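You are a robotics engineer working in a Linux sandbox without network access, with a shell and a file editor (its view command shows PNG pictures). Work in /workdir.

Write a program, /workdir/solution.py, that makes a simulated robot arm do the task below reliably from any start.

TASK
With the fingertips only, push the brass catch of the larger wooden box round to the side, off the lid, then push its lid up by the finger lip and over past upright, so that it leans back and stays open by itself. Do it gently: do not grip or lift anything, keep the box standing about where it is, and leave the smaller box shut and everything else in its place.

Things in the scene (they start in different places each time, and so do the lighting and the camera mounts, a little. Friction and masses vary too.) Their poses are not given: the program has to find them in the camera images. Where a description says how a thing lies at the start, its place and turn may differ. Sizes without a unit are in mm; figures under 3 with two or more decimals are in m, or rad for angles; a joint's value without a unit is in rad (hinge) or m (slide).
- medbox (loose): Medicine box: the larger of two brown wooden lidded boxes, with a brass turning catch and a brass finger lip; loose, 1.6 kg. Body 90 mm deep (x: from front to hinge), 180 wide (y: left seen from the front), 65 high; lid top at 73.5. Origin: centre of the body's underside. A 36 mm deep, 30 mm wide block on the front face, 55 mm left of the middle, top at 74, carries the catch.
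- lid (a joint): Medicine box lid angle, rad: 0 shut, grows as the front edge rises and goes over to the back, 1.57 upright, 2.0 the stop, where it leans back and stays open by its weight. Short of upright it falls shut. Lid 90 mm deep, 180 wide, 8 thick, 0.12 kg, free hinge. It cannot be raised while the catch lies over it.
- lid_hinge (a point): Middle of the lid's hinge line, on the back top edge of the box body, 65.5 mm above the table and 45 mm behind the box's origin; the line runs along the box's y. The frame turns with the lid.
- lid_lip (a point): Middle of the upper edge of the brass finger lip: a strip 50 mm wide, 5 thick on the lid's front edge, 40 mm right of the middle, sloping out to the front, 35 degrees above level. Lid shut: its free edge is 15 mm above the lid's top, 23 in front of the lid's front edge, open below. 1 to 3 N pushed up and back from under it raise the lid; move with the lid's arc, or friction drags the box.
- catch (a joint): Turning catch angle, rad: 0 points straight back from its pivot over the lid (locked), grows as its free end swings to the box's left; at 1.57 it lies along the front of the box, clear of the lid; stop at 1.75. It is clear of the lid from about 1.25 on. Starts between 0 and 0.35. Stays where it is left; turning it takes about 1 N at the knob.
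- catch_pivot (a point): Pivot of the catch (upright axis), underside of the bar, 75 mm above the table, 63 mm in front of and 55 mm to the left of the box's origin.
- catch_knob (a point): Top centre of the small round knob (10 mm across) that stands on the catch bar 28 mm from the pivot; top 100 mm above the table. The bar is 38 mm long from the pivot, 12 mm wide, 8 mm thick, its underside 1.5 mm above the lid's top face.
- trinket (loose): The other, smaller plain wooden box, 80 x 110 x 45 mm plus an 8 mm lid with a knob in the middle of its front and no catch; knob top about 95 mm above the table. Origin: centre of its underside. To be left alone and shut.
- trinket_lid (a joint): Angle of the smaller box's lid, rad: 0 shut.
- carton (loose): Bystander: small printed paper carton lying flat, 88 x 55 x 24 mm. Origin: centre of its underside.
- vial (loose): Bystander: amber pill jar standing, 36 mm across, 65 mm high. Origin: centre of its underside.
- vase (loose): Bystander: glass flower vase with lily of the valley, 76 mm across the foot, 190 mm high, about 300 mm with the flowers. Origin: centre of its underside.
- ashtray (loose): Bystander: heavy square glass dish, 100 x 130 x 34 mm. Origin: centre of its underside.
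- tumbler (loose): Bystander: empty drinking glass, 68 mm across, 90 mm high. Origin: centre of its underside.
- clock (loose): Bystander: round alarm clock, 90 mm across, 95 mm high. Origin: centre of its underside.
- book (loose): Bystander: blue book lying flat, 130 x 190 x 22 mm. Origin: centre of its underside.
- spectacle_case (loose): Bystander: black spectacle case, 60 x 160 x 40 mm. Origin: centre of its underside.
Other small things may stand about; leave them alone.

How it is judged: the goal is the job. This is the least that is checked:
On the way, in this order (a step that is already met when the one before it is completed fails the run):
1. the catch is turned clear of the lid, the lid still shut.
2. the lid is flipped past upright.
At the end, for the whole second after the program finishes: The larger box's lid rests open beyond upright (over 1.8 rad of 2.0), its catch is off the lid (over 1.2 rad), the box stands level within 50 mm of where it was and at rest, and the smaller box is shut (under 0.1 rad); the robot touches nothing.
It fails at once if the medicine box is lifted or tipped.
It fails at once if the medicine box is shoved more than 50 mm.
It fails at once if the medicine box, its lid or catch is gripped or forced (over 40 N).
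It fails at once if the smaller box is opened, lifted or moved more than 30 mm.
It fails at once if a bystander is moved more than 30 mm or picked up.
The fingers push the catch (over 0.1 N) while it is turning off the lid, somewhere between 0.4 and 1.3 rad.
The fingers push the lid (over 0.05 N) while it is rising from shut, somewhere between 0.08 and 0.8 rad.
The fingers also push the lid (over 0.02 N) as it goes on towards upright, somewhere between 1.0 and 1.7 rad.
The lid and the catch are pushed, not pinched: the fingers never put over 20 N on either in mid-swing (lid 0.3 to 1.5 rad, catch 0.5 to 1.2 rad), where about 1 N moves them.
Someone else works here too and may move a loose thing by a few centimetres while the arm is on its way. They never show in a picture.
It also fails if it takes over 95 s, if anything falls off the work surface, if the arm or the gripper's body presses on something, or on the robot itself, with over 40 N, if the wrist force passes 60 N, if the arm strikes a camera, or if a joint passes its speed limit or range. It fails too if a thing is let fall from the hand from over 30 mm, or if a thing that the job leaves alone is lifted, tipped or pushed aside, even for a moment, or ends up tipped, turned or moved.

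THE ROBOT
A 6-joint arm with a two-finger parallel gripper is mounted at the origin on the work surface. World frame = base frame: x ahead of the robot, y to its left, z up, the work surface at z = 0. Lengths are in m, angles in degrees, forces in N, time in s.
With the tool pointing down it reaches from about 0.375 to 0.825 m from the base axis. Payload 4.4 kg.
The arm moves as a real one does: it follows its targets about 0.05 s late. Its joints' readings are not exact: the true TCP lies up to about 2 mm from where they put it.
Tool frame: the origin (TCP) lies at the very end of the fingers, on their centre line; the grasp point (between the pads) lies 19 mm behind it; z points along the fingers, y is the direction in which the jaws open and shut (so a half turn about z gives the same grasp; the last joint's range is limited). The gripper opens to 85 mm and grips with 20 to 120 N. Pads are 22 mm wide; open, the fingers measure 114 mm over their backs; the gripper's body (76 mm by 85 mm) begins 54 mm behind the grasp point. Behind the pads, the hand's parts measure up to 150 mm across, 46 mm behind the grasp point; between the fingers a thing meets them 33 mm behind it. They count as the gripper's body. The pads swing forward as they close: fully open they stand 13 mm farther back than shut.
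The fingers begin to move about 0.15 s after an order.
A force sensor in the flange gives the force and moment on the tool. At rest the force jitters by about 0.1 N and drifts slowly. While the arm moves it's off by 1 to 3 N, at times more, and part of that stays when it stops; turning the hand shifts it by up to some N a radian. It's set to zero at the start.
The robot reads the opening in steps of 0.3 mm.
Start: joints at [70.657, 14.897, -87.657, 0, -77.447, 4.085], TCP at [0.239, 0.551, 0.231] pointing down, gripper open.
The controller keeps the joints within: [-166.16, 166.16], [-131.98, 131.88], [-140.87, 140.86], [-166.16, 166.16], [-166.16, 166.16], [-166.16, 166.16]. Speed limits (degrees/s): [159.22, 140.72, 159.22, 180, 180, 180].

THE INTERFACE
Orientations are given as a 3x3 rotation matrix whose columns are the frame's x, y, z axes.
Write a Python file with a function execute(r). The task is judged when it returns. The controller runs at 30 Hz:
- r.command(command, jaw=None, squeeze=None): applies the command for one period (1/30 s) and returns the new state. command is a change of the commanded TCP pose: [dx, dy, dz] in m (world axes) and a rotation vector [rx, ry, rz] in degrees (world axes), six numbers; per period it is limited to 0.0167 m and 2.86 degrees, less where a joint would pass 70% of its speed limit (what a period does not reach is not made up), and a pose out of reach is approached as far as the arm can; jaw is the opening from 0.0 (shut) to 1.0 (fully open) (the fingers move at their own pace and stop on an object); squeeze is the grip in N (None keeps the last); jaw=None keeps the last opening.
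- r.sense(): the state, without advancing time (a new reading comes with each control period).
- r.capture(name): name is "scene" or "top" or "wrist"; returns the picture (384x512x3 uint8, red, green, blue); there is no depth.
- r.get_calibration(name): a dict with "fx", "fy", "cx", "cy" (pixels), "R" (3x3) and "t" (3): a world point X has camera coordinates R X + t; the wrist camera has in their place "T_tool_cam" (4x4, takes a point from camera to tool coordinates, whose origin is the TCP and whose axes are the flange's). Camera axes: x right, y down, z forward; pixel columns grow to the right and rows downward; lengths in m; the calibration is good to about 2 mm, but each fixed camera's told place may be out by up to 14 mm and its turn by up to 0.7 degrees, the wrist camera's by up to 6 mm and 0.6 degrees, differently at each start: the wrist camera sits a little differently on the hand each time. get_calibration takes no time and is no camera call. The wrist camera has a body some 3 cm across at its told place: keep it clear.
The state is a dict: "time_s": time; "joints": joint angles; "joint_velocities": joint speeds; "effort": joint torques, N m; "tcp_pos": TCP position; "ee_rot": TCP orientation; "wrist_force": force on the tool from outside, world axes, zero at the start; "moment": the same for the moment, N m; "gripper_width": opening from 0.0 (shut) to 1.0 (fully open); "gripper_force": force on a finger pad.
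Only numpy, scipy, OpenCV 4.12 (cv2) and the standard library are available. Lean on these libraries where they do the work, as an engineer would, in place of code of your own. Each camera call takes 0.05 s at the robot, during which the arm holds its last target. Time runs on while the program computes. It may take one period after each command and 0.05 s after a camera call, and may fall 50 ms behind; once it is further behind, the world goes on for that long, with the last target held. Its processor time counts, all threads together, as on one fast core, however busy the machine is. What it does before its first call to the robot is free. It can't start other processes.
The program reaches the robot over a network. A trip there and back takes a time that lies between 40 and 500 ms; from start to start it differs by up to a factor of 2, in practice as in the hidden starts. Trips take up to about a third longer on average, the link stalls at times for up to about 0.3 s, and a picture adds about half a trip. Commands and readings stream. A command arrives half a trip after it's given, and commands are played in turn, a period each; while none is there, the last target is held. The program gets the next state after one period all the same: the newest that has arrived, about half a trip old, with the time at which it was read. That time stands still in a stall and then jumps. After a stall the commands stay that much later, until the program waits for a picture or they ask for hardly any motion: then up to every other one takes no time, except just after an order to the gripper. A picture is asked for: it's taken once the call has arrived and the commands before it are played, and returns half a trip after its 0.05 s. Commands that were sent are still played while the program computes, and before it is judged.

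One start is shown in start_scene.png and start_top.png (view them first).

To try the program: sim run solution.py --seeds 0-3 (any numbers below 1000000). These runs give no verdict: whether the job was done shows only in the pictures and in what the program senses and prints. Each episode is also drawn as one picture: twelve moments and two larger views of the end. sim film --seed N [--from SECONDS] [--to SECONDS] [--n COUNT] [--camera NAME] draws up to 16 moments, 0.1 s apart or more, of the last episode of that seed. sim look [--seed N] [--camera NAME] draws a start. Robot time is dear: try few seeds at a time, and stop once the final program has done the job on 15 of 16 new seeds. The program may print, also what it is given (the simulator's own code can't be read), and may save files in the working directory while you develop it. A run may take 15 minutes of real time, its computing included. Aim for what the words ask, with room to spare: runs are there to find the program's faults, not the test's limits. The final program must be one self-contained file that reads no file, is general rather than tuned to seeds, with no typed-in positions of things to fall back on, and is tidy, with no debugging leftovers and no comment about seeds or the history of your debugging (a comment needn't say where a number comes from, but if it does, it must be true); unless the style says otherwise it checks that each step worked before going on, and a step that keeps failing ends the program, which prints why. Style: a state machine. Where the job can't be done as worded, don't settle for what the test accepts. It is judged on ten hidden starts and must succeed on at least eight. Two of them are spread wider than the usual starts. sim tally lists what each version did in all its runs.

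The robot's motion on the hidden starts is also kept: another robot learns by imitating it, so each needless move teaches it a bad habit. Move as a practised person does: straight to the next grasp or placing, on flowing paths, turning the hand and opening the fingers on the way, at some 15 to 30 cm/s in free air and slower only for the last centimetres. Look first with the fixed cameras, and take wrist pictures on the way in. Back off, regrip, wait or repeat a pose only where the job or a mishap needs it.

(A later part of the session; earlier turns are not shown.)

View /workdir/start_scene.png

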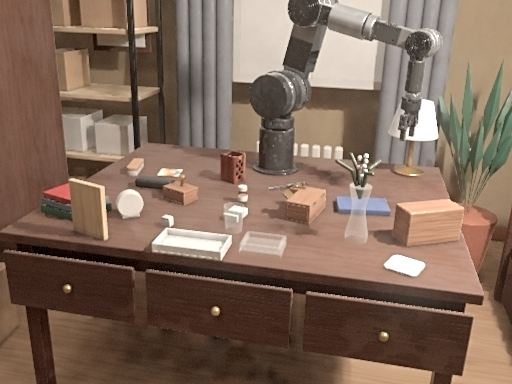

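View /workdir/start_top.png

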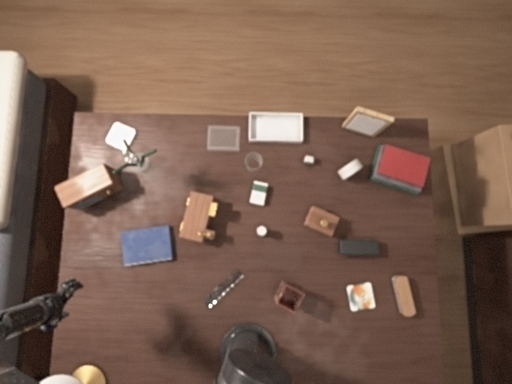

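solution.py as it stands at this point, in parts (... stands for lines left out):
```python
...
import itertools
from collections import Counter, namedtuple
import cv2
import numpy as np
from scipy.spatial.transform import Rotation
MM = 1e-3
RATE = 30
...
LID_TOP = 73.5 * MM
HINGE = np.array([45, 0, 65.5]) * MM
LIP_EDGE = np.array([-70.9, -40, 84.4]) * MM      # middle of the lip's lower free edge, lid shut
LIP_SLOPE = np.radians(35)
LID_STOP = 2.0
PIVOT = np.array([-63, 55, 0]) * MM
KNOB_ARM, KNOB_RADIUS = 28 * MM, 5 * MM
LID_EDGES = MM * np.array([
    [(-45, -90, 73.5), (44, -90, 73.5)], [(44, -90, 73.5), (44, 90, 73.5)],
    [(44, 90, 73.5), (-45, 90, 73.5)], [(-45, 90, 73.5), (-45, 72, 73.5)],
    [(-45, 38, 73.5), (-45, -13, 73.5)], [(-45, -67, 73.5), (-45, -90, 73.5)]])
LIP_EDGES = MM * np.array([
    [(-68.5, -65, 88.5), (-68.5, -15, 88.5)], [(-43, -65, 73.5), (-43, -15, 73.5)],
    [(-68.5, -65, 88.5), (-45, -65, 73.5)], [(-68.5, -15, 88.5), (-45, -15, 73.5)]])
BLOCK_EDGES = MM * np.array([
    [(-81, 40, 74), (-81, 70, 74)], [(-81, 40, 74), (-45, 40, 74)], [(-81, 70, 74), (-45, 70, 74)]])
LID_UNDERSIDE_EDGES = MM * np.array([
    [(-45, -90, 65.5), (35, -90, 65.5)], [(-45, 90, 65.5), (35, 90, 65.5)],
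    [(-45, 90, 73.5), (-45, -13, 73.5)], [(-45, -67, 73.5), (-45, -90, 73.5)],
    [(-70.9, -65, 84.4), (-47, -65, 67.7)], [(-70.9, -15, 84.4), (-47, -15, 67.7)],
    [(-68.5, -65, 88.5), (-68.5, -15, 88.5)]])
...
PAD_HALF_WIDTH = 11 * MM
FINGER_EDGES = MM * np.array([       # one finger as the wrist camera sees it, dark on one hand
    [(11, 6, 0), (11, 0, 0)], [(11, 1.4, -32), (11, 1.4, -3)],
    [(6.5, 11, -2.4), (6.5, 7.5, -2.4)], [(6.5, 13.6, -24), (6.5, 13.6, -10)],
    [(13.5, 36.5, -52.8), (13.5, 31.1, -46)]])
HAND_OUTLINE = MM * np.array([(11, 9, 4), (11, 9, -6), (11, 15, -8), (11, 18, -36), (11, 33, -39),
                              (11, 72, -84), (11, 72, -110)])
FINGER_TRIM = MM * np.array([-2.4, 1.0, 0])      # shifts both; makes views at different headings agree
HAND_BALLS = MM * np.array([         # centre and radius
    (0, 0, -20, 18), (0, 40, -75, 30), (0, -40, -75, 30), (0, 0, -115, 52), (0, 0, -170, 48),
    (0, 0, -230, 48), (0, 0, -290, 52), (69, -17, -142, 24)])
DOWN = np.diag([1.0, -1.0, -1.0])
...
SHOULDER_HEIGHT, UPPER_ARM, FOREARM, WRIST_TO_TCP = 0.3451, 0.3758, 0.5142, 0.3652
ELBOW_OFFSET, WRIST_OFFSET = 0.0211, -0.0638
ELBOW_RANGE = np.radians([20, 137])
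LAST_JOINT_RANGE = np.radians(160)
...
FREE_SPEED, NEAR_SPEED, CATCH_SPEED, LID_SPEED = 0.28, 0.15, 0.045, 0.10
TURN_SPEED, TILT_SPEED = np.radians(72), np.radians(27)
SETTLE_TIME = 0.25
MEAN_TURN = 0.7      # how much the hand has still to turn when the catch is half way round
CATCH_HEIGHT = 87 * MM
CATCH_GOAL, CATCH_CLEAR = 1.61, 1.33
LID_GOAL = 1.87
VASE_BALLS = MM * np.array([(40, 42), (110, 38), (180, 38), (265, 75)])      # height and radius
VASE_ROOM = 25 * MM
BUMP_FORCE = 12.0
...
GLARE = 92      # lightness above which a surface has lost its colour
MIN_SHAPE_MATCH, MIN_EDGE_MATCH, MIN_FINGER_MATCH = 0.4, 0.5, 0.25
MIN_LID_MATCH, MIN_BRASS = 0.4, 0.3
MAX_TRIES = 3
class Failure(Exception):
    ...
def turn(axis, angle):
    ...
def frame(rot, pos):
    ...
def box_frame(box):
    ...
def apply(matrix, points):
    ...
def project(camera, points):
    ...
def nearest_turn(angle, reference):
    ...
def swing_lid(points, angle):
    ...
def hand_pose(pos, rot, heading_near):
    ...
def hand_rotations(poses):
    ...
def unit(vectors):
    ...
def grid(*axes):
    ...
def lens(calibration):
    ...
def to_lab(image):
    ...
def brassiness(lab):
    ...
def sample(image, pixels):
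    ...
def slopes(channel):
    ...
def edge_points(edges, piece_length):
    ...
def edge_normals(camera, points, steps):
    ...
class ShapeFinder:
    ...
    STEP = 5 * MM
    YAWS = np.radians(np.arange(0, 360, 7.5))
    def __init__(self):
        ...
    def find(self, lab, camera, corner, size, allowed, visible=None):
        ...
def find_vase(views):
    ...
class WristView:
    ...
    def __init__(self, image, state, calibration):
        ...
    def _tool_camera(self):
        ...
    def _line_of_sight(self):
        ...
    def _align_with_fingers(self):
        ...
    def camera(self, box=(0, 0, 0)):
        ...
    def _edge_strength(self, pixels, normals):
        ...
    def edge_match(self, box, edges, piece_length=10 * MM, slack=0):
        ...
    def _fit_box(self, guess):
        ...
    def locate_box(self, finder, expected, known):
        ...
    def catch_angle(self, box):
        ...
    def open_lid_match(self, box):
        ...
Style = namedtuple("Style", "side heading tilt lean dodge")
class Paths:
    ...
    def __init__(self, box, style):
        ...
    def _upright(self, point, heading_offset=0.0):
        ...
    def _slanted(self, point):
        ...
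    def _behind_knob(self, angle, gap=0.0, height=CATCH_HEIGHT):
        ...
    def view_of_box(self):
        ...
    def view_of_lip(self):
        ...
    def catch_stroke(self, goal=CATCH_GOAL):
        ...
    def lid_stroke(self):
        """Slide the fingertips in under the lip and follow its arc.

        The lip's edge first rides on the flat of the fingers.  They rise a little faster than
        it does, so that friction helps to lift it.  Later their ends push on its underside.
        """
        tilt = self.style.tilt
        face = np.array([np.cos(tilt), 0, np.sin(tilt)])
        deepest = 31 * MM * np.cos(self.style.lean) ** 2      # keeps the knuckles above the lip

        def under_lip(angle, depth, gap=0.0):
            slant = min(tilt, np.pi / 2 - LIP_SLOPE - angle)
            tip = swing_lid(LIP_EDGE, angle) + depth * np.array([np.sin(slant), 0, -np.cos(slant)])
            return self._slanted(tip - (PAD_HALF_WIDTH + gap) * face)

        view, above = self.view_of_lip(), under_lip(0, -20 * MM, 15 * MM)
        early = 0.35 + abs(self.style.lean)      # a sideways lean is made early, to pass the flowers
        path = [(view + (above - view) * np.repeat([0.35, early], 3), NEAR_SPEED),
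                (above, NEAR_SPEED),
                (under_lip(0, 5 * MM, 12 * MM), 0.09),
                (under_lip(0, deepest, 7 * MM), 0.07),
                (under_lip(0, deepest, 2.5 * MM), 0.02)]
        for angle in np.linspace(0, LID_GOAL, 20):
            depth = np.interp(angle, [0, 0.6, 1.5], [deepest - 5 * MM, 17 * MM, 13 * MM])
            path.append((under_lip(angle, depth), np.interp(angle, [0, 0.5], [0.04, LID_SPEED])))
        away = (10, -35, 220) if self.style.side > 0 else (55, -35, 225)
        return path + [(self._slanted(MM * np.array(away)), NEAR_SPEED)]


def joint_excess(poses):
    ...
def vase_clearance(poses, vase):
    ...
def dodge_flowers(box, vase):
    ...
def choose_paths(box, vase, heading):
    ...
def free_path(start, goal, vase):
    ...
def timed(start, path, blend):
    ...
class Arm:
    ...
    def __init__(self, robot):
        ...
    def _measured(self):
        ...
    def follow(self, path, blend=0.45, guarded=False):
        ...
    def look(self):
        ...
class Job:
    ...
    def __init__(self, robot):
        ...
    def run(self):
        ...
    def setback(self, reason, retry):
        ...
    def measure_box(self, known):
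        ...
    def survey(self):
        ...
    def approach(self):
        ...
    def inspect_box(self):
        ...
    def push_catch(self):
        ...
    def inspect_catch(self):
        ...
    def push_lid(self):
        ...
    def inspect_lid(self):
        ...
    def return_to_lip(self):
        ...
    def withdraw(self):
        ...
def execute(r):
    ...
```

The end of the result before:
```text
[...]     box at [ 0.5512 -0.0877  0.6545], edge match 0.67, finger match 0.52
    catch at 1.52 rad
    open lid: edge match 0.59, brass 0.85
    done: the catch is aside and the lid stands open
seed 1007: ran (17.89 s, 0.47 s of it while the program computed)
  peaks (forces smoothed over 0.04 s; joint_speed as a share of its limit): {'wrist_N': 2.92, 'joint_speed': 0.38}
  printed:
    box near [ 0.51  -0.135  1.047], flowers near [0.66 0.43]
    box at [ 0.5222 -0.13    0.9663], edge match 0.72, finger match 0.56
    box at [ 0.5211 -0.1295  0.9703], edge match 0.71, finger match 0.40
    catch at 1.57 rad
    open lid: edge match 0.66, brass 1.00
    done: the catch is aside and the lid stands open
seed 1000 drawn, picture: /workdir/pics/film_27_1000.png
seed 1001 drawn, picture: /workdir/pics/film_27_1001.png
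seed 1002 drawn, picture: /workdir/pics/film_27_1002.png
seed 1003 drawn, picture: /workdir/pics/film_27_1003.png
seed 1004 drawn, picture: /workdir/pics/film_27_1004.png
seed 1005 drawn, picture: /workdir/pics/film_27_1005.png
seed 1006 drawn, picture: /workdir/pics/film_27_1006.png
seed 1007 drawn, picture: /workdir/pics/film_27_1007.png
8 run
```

```bash
cd /workdir; sim run solution.py --seeds 1008-1015 | grep -v drawn; cat > fin.py <<'E'
import cv2,glob,subprocess,numpy as np
T=[];W=[]
for s in range(1000,1016):
    f=cv2.imread(glob.glob(f'pics/film_*_{s}.png')[0]);W.append(cv2.resize(f[675:,:600],(480,360),interpolation=cv2.INTER_AREA))
    a,b=f[:225,:300],f[450:675,900:]
    d=np.clip(cv2.absdiff(a,b).astype(int)*3,0,255).astype('u1')
    T.append(cv2.resize(np.vstack([b[70:170,20:290],d[70:170,20:290]]),None,fx=1.8,fy=1.8,interpolation=cv2.INTER_CUBIC))
for n,X in(('m',W),('m2',T)): cv2.imwrite(f'd/{n}.png',np.vstack([np.hstack(X[i*4:i*4+4]) for i in range(4)]))
E
python3 fin.py
```

View /workdir/d/m.png

View /workdir/d/m2.png

```text
seed 1008: ran (17.07 s, 0.38 s of it while the program computed)
  peaks (forces smoothed over 0.04 s; joint_speed as a share of its limit): {'wrist_N': 2.53, 'joint_speed': 0.36}
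  printed:
    box near [ 0.545 -0.1    3.796], flowers near [0.63 0.45]
    box at [ 0.531  -0.1023  3.7651], edge match 0.68, finger match 0.65
    box at [ 0.5296 -0.1021  3.7751], edge match 0.64, finger match 0.47
    catch at 1.62 rad
    open lid: edge match 0.75, brass 1.00
    done: the catch is aside and the lid stands open
seed 1009: ran (16.14 s, 0.4 s of it while the program computed)
  peaks (forces smoothed over 0.04 s; joint_speed as a share of its limit): {'wrist_N': 2.52, 'joint_speed': 0.34}
  printed:
    box near [0.52  0.175 6.152], flowers near [0.7  0.38]
    box at [0.5263 0.1848 6.1773], edge match 0.71, finger match 0.47
    box at [0.5242 0.1856 6.1773], edge match 0.67, finger match 0.59
    catch at 1.65 rad
    open lid: edge match 0.70, brass 0.97
    done: the catch is aside and the lid stands open
seed 1010: ran (17.9 s, 0.42 s of it while the program computed)
  peaks (forces smoothed over 0.04 s; joint_speed as a share of its limit): {'wrist_N': 3.55, 'joint_speed': 0.36}
  printed:
    box near [ 0.65  -0.165  0.393], flowers near [0.64 0.42]
    box at [ 0.6605 -0.1687  0.4177], edge match 0.69, finger match 0.56
    box at [ 0.6586 -0.1682  0.4467], edge match 0.69, finger match 0.48
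    catch at 1.47 rad
    open lid: edge match 0.62, brass 1.00
    done: the catch is aside and the lid stands open
seed 1011: ran (17.76 s, 0.53 s of it while the program computed)
  peaks (forces smoothed over 0.04 s; joint_speed as a share of its limit): {'wrist_N': 2.71, 'joint_speed': 0.36}
  printed:
    box near [ 0.49  -0.205  0.262], flowers near [0.68 0.39]
    box at [ 0.4737 -0.2076  0.3228], edge match 0.69, finger match 0.51
    box at [ 0.4727 -0.2068  0.3438], edge match 0.69, finger match 0.52
    catch at 1.57 rad
    open lid: edge match 0.66, brass 1.00
    done: the catch is aside and the lid stands open
seed 1012: ran (16.76 s, 0.44 s of it while the program computed)
  peaks (forces smoothed over 0.04 s; joint_speed as a share of its limit): {'wrist_N': 4.06, 'joint_speed': 0.37}
  printed:
    box near [0.5   0.21  4.189], flowers near [0.66 0.36]
    box at [0.4787 0.2094 4.1718], edge match 0.74, finger match 0.67
    box at [0.4786 0.2093 4.1828], edge match 0.65, finger match 0.48
    catch at 1.60 rad
    open lid: edge match 0.71, brass 0.99
    done: the catch is aside and the lid stands open
seed 1013: ran (16.41 s, 0.64 s of it while the program computed)
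  peaks (forces smoothed over 0.04 s; joint_speed as a share of its limit): {'wrist_N': 2.94, 'joint_speed': 0.39}
  printed:
    box near [0.575 0.265 2.094], flowers near [0.64 0.43]
    box at [0.5808 0.2611 2.1753], edge match 0.68, finger match 0.48
    box at [0.5773 0.2617 2.1754], edge match 0.67, finger match 0.51
    catch at 1.65 rad
    open lid: edge match 0.66, brass 0.99
    done: the catch is aside and the lid stands open
seed 1014: ran (17.69 s, 0.38 s of it while the program computed)
  peaks (forces smoothed over 0.04 s; joint_speed as a share of its limit): {'wrist_N': 3.06, 'joint_speed': 0.36}
  printed:
    box near [ 0.54  -0.26   3.534], flowers near [0.67 0.43]
    box at [ 0.5434 -0.2681  3.5033], edge match 0.71, finger match 0.66
    box at [ 0.5418 -0.2678  3.5033], edge match 0.67, finger match 0.57
    catch at 1.65 rad
    open lid: edge match 0.78, brass 1.00
    done: the catch is aside and the lid stands open
seed 1015: ran (17.93 s, 0.45 s of it while the program computed)
  peaks (forces smoothed over 0.04 s; joint_speed as a share of its limit): {'wrist_N': 2.98, 'joint_speed': 0.34}
  printed:
    box near [ 0.475 -0.185  5.89 ], flowers near [0.67 0.37]
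    box at [ 0.4863 -0.1963  5.9255], edge match 0.69, finger match 0.41
    box at [ 0.485  -0.1974  5.9215], edge match 0.67, finger match 0.46
    catch at 1.70 rad
    open lid: edge match 0.68, brass 1.00
    done: the catch is aside and the lid stands open
8 run
```

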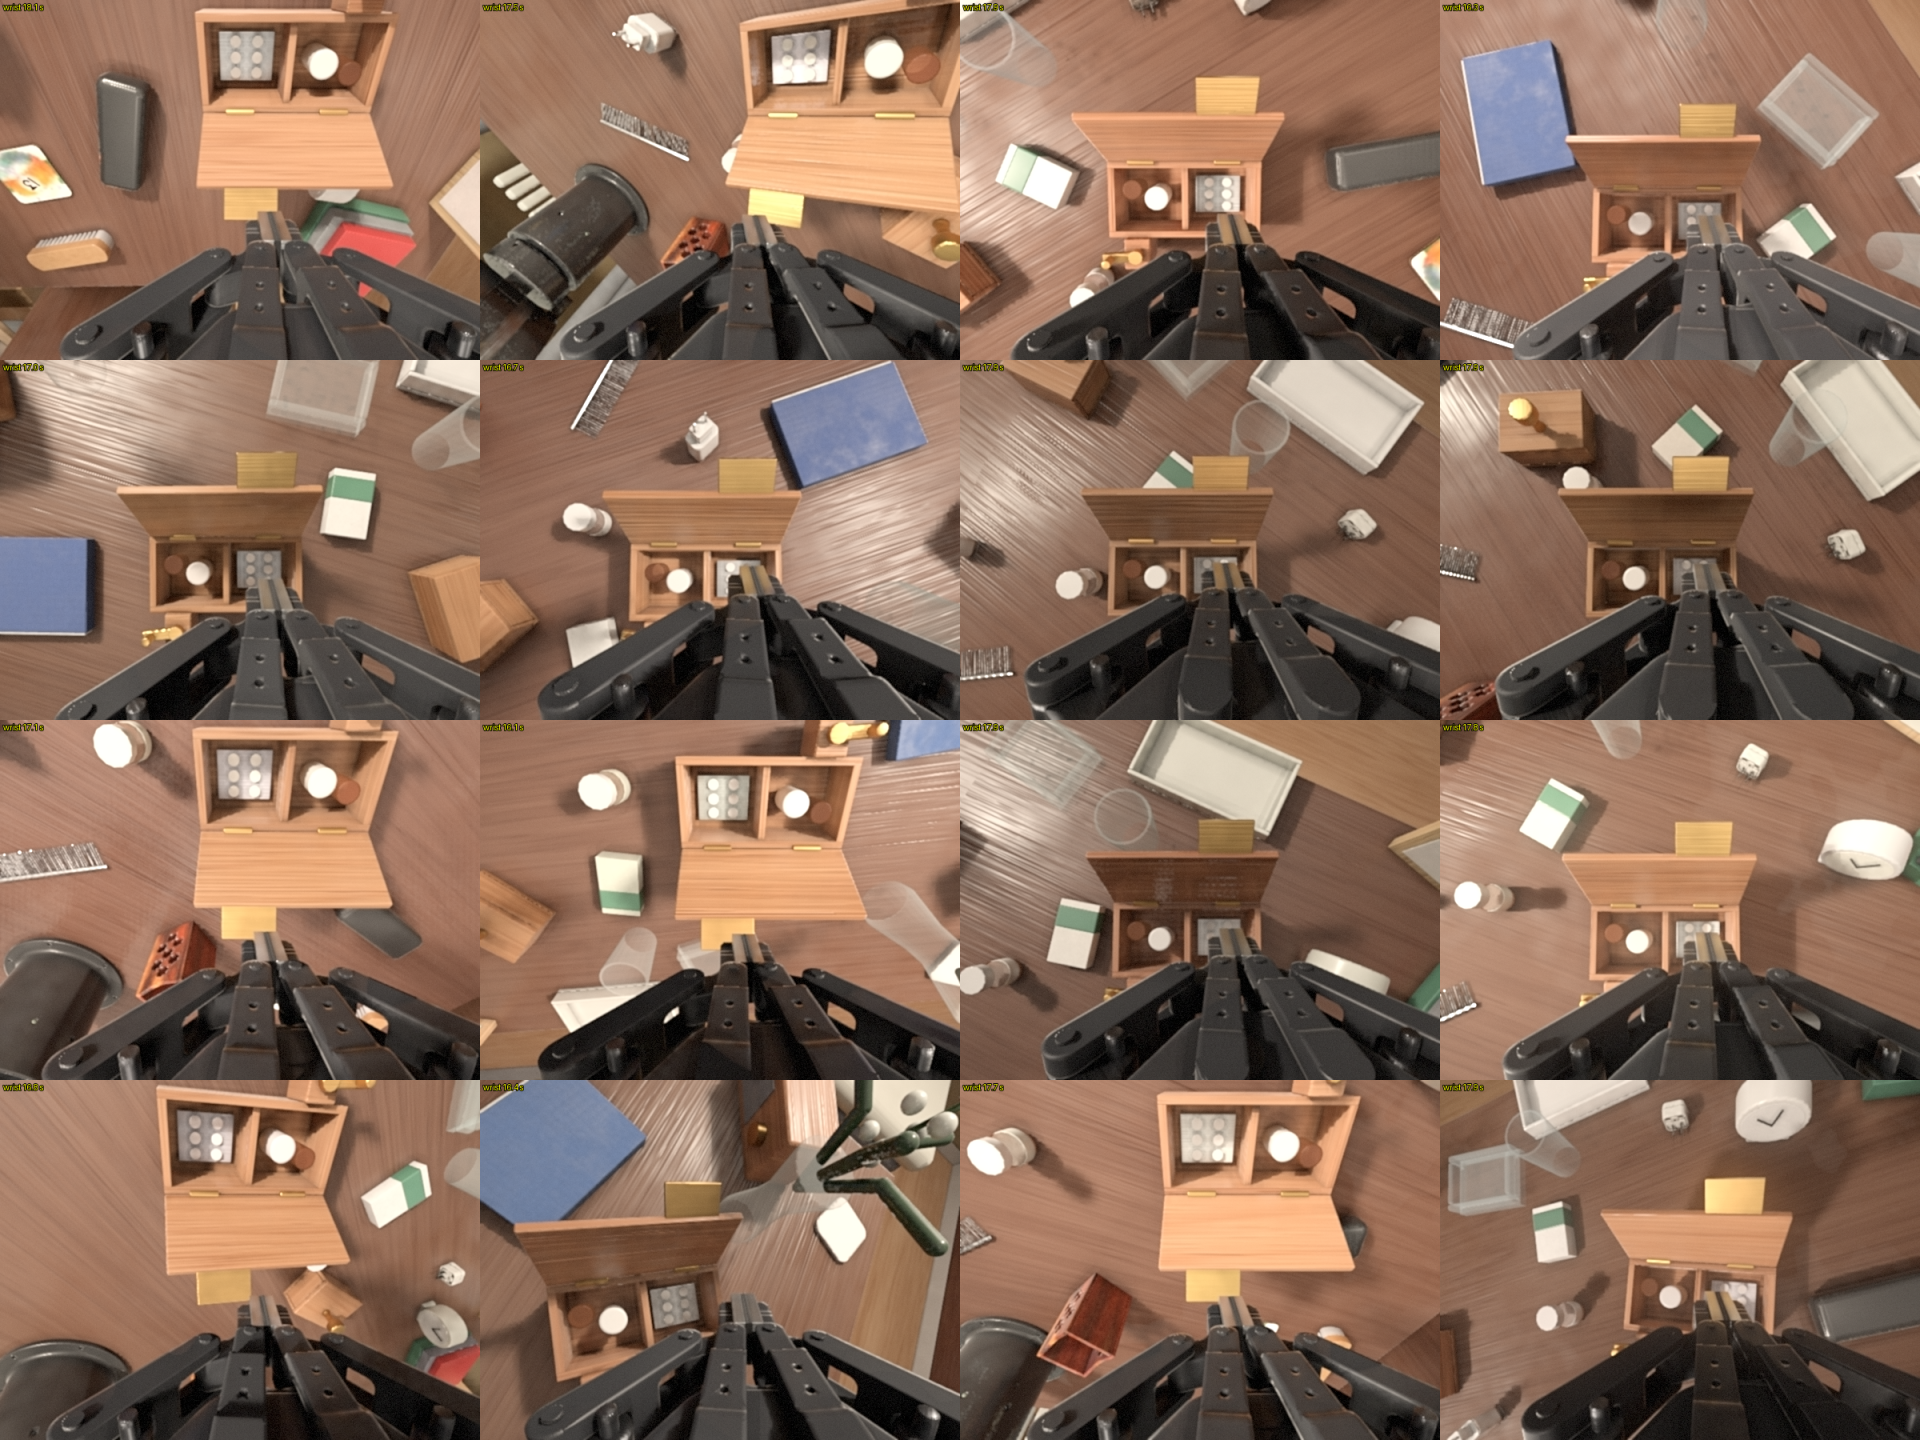

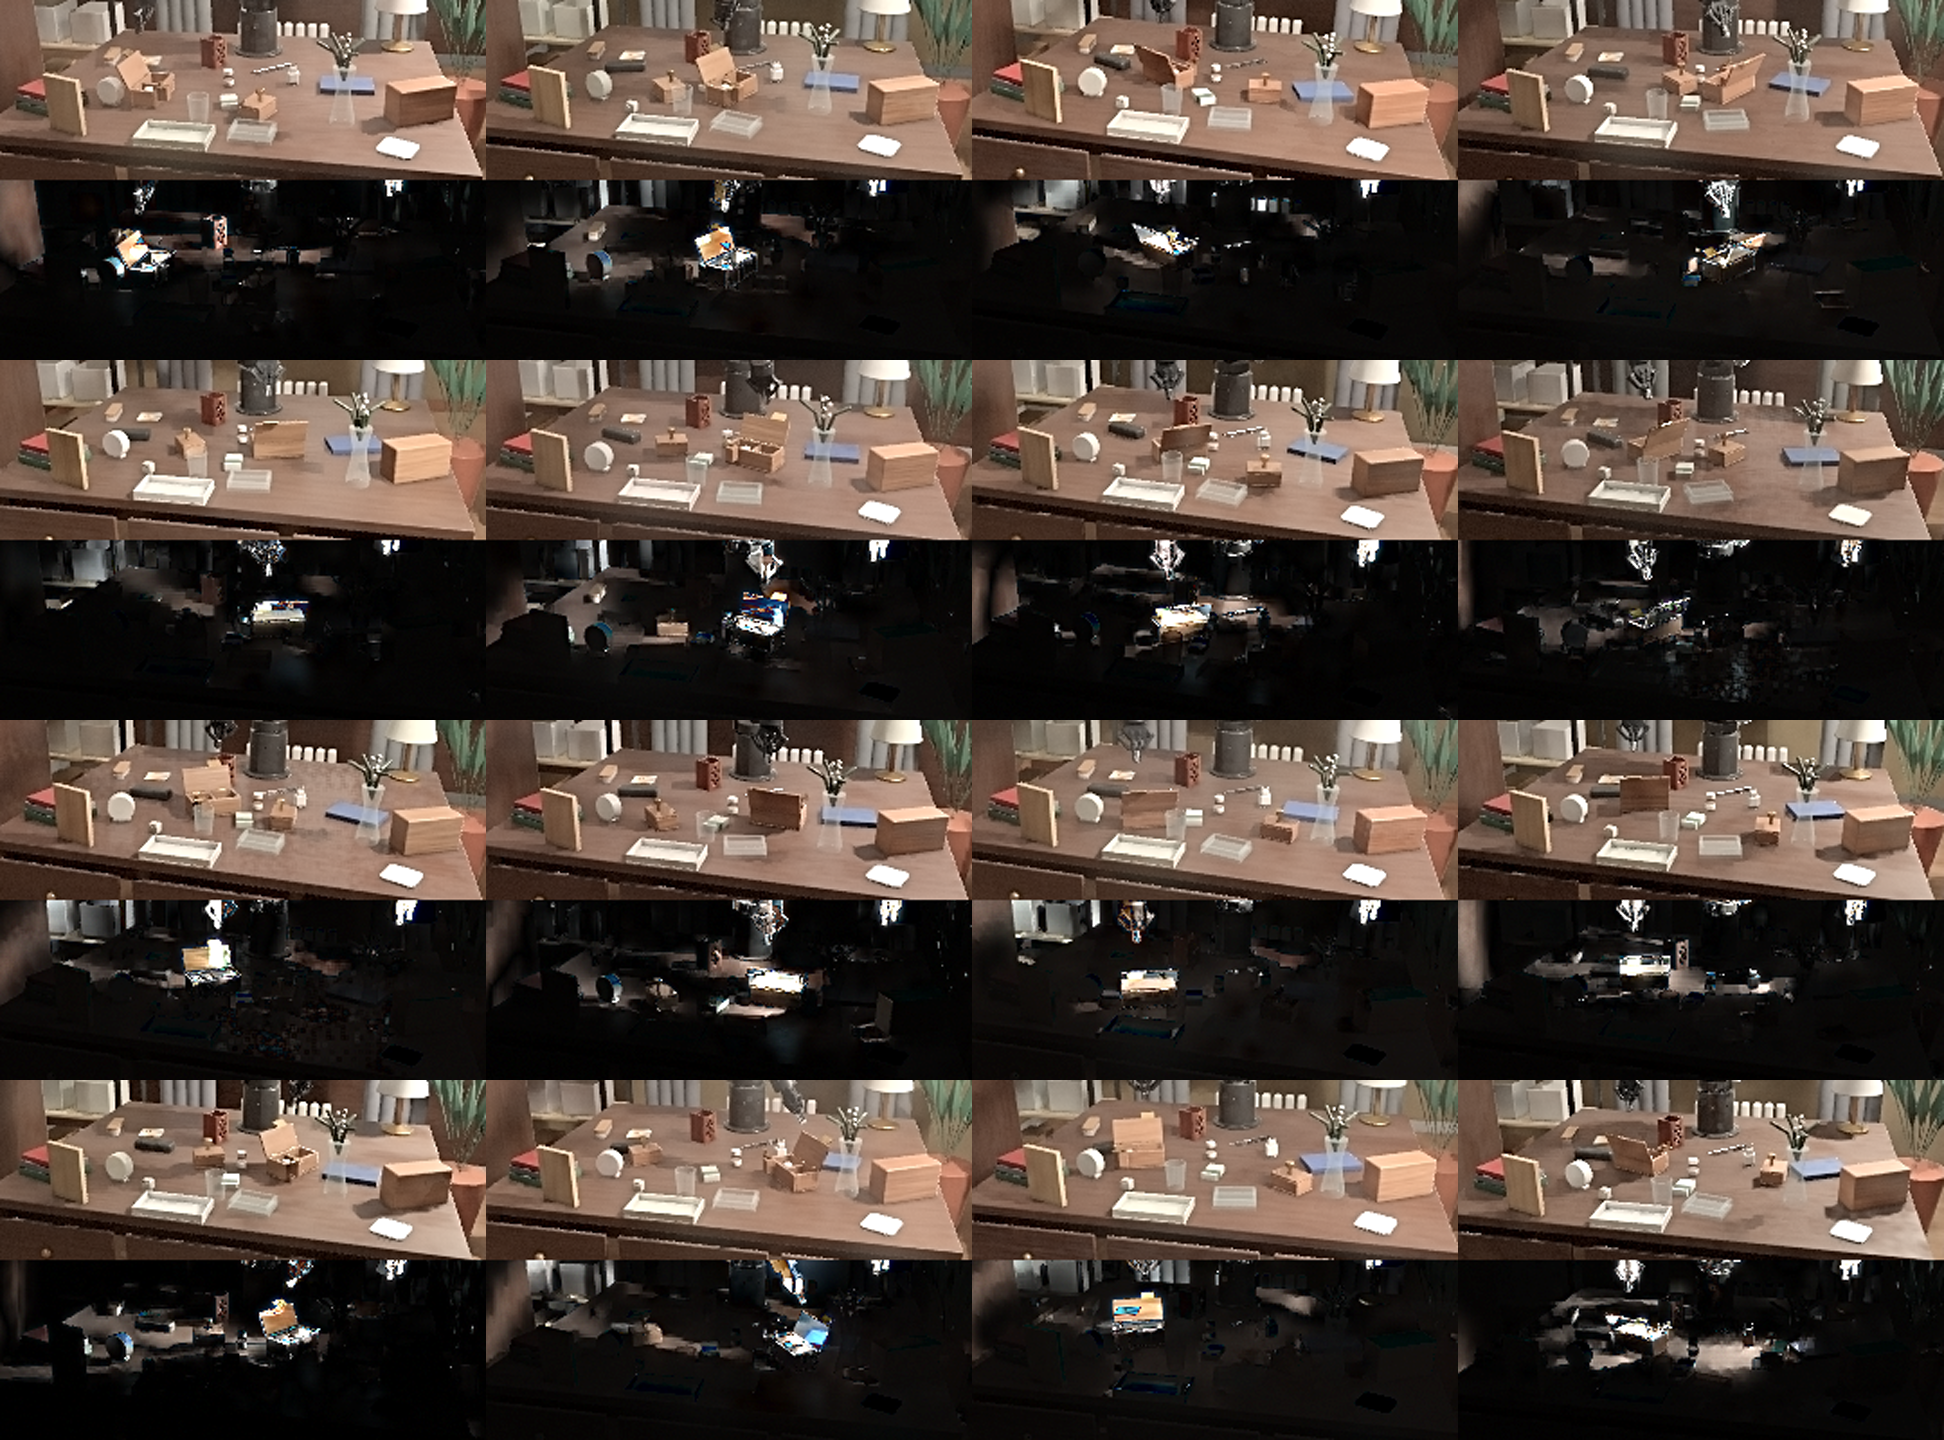

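```bash
cd /workdir; mkdir -p dev && mv $(ls *.py *.txt | grep -v '^solution.py$') d dev/; rm -rf __pycache__; sim tally; wc -l solution.py; grep -n '#' solution.py | grep -v -- '-----'; grep -n -i 'seed\|open(\|pickle' solution.py; ls
```

```text
version 1, ex1.py: 1 runs, on seeds 0; peak wrist force 1 N, highest fall 0 mm, largest shift of a thing to be left alone 0 mm
version 2, dev.py: 2 runs, on seeds 0-1; peak wrist force 4 N, highest fall 0 mm, largest shift of a thing to be left alone 1 mm
version 3, dev.py: 2 runs, on seeds 0-1; peak wrist force 4 N, highest fall 0 mm, largest shift of a thing to be left alone 1 mm
version 4, dev.py: 6 runs, on seeds 2,5-6,12,18,42; peak wrist force 5 N, highest fall 0 mm, largest shift of a thing to be left alone 7 mm
version 5, dev.py: 2 runs, on seeds 7,66; peak wrist force 3 N, highest fall 0 mm, largest shift of a thing to be left alone 1 mm
version 6, dev.py: 3 runs, on seeds 10,13,22; peak wrist force 4 N, highest fall 0 mm, largest shift of a thing to be left alone 4 mm
version 7, dev.py: 3 runs, on seeds 42,70,86; peak wrist force 8 N, highest fall 0 mm, largest shift of a thing to be left alone 9 mm
version 8, solution.py as it stands: 16 runs, on seeds 1000-1015; peak wrist force 4 N, highest fall 0 mm, largest shift of a thing to be left alone 3 mm
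692 solution.py
19:# The box
22:LIP_EDGE = np.array([-70.9, -40, 84.4]) * MM      # middle of the lip's lower free edge, lid shut
42:# The shut hand, in the tool frame
44:FINGER_EDGES = MM * np.array([       # one finger as the wrist camera sees it, dark on one hand
50:FINGER_TRIM = MM * np.array([-2.4, 1.0, 0])      # shifts both; makes views at different headings agree
51:HAND_BALLS = MM * np.array([         # centre and radius
56:# The arm
62:# The moves
66:MEAN_TURN = 0.7      # how much the hand has still to turn when the catch is half way round
70:VASE_BALLS = MM * np.array([(40, 42), (110, 38), (180, 38), (265, 75)])      # height and radius
74:# The checks
75:GLARE = 92      # lightness above which a surface has lost its colour
211:        glare = (flat[..., 0] > GLARE) * (1.5 - wood)    # the brass lip may shine white
380:# side: +1 if the wrist camera ends up on the hinge side of the fingers, -1 if on the front side
381:# heading: the hand's heading at the lip; tilt, lean: its slant there, forwards and sideways
382:# dodge: its tilt about x and y before that, which is zero unless the flowers are close
433:        deepest = 31 * MM * np.cos(self.style.lean) ** 2      # keeps the knuckles above the lip
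441:        early = 0.35 + abs(self.style.lean)      # a sideways lean is made early, to pass the flowers
540:    durations[durations == 0] = blend / 4      # a waypoint given twice keeps its corner sharp
554:        self.grip_order = {"jaw": 0.0, "squeeze": 20}      # goes out with the first move
582:            self.pose = measured      # the controller dropped part of a move
dev
pics
solution.py
start_scene.png
start_top.png
```

```bash
cd /workdir; for s in 42 86 70 6 10 22; do sim film --seed $s --from 0 --to 15.8 --n 2 --camera scene; done; python3 -c "
import cv2,glob
print([(f,cv2.imread(f).shape) for f in sorted(glob.glob('pics/part*'))])"
```

```text
picture: /workdir/pics/part_5_42.png
picture: /workdir/pics/part_6_86.png
picture: /workdir/pics/part_7_70.png
picture: /workdir/pics/part_8_6.png
picture: /workdir/pics/part_9_10.png
picture: /workdir/pics/part_10_22.png
[('pics/part_0_1.png', (900, 1200, 3)), ('pics/part_10_22.png', (450, 1200, 3)), ('pics/part_1_42.png', (900, 1200, 3)), ('pics/part_2_1.png', (675, 1200, 3)), ('pics/part_3_1.png', (900, 1200, 3)), ('pics/part_4_42.png', (900, 1200, 3)), ('pics/part_5_42.png', (450, 1200, 3)), ('pics/part_6_86.png', (450, 1200, 3)), ('pics/part_7_70.png', (450, 1200, 3)), ('pics/part_8_6.png', (450, 1200, 3)), ('pics/part_9_10.png', (450, 1200, 3))]
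```

```bash
cd /workdir; python3 -c "
import cv2,numpy as np
R=[]
for f in ['5_42','6_86','7_70','8_6','9_10','10_22']:
    im=cv2.imread(f'pics/part_{f}.png');a,b=im[150:320,130:520],im[150:320,730:1120]
    R.append(cv2.resize(np.hstack([a,b,np.clip(cv2.absdiff(a,b).astype(int)*4,0,255).astype('u1')]),None,fx=1.7,fy=1.7,interpolation=cv2.INTER_CUBIC))
cv2.imwrite('dev/m.png',np.vstack(R))"
```

View /workdir/dev/m.png

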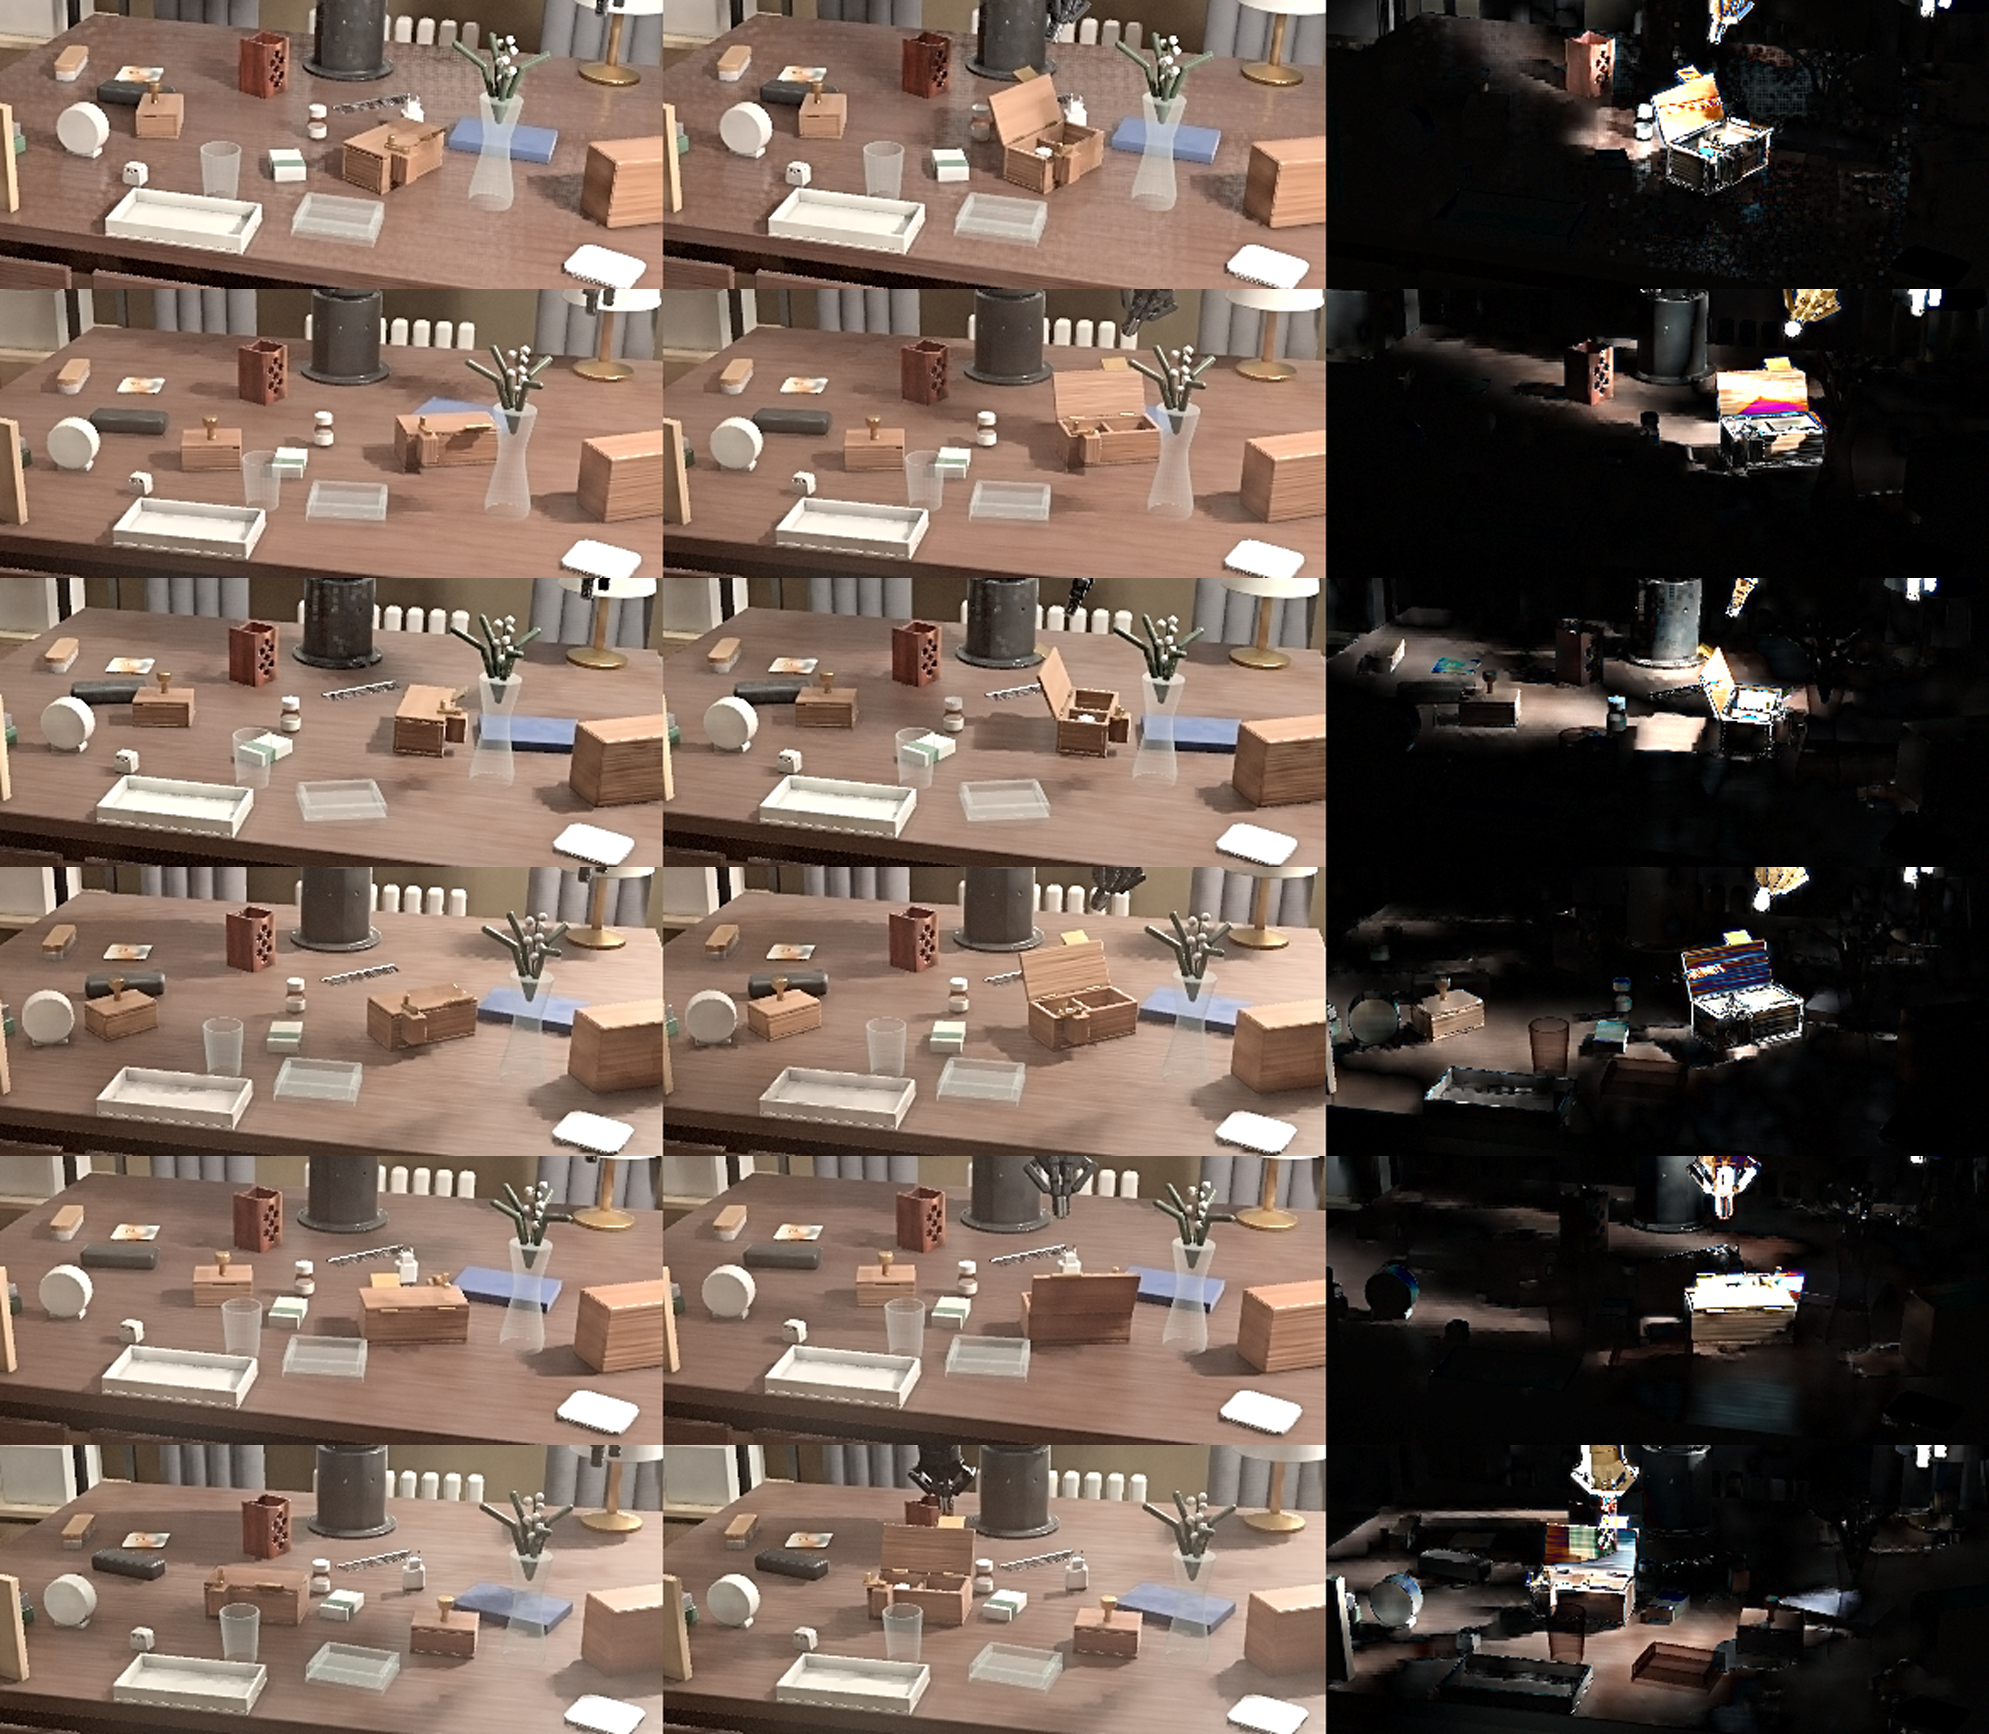

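```bash
cd /workdir; cat > dev/qs2.py <<'E'
import numpy as np,cv2,itertools
src=open('solution.py').read()
def test(name,s):
    g={};exec(s,g);MM=1e-3
    lip=np.array([[-70.9,0,84.4],[-68,0,88.5],[-43,0,71],[-45.9,0,66.9]])*MM
    TH=np.arange(0,2,.002);LP=[np.float32(g['swing_lid'](lip,a)[:,[0,2]]*1000) for a in TH];print(name)
    for tilt,lean in((20,0),(20,25),(10,25),(5,25)):
        p=g['Paths'](np.zeros(3),g['Style'](1,0,np.radians(tilt),np.radians(lean),(0,0)));P=g['timed'](p.view_of_lip(),p.lid_stroke(),.45);r=g['turn']('y',-np.radians(tilt))@g['DOWN'];o=[]
        for ex,ez in((-4,0),(-2,0),(0,0),(2,0),(4,0),(0,-3),(3,3),(-4,3)):
            k=0;D=[]
            for q in P[P[:,2].argmin()-6:]:
                F=np.float32((np.array([[11,0,0],[-11,0,0],[-11,0,-60],[11,0,-60]])@r.T+q[:3]*1000+[ex,0,ez])[:,[0,2]]);k0=k
                while k<len(TH)-1 and cv2.intersectConvexConvex(F,LP[k])[0]>1e-3:k+=1
                if k>k0 and TH[k]<1.5:D.append(np.linalg.norm(F[0]-LP[k][0]))
            D=np.array(D);o.append('%3.0f/%2.0f'%((D-np.minimum.accumulate(D)).max(),D.min()))
        print('  ',tilt,lean,*o)
test('v7',src.replace("17 * MM, 13 * MM]","17 * MM, 17 * MM]"));test('now',src)
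test('alt',src.replace("[0, 0.6, 1.5], [deepest - 5 * MM, 17 * MM, 13 * MM]","[0, 0.6, 1.5], [deepest - 5 * MM, 0.55 * deepest, 12 * MM]"))
E
python3 dev/qs2.py
```

```text
v7
   20 0   3/14   2/16   0/18   0/18   1/18   1/20   1/14   2/12
   20 25   5/13   2/16   0/17   0/18   2/18   1/20   2/14   3/12
   10 25   7/10   2/15   1/17   2/18   4/18   1/20   3/14   6/ 8
   5 25  10/ 7   4/14   1/17   2/18   5/18   1/20   4/14   9/ 5
now
   20 0   0/14   0/14   0/14   0/14   1/14   0/17   1/10   0/10
   20 25   1/13   0/14   0/14   0/14   2/14   0/17   2/10   1/10
   10 25   4/10   1/14   1/14   2/14   4/14   0/17   3/10   3/ 8
   5 25   6/ 7   2/14   1/14   2/14   5/14   1/17   4/10   6/ 5
alt
   20 0   0/13   0/13   0/13   0/13   1/13   0/16   1/ 9   0/ 9
   20 25   2/11   0/13   0/13   0/13   2/13   0/16   2/ 9   1/ 9
   10 25   3/10   0/13   0/13   2/13   4/13   0/16   3/ 9   1/ 8
   5 25   6/ 7   1/12   1/13   2/13   5/13   0/16   4/ 9   5/ 5
```

```bash
cd /workdir; sim run solution.py --seeds 42,86 | grep -v drawn; sim tally | tail -1; python3 -c "
import cv2,glob,os,numpy as np
cv2.imwrite('dev/m.png',np.vstack([cv2.imread(max(glob.glob(f'pics/film_*_{s}.png'),key=os.path.getmtime))[450:] for s in (42,86)]))"
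```

View /workdir/dev/m.png

```text
seed 42: ran (17.44 s, 0.6 s of it while the program computed)
  peaks (forces smoothed over 0.04 s; joint_speed as a share of its limit): {'wrist_N': 6.38, 'joint_speed': 0.36}
  printed:
    box near [0.585 0.18  4.189], flowers near [0.67 0.36]
    box at [0.5818 0.1881 4.2178], edge match 0.66, finger match 0.49
    box at [0.5813 0.1876 4.2278], edge match 0.61, finger match 0.40
    catch at 1.67 rad
    open lid: edge match 0.75, brass 1.00
    done: the catch is aside and the lid stands open
seed 86: ran (17.73 s, 0.64 s of it while the program computed)
  peaks (forces smoothed over 0.04 s; joint_speed as a share of its limit): {'wrist_N': 5.43, 'joint_speed': 0.39}
  printed:
    box near [0.465 0.28  3.534], flowers near [0.7 0.4]
    box at [0.4771 0.2774 3.4983], edge match 0.70, finger match 0.60
    box at [0.4763 0.2785 3.5043], edge match 0.67, finger match 0.56
    catch at 1.47 rad
    open lid: edge match 0.75, brass 1.00
    done: the catch is aside and the lid stands open
2 run
version 8, solution.py as it stands: 18 runs, on seeds 42,86,1000-1015; peak wrist force 6 N, highest fall 0 mm, largest shift of a thing to be left alone 6 mm
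```

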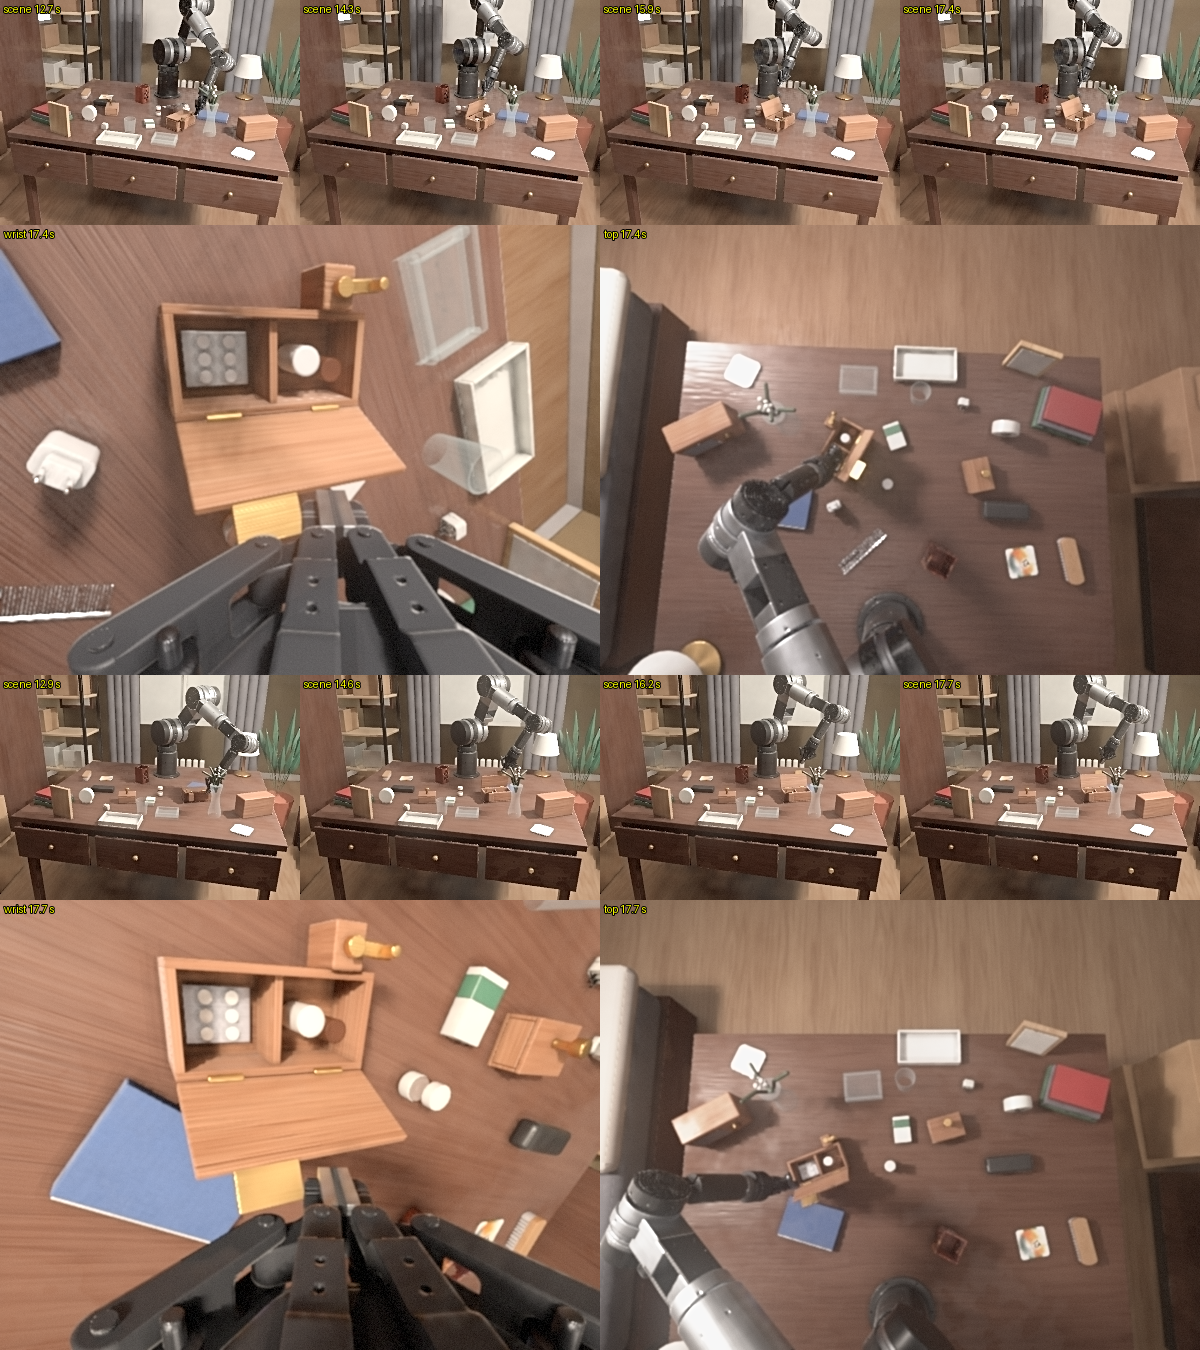

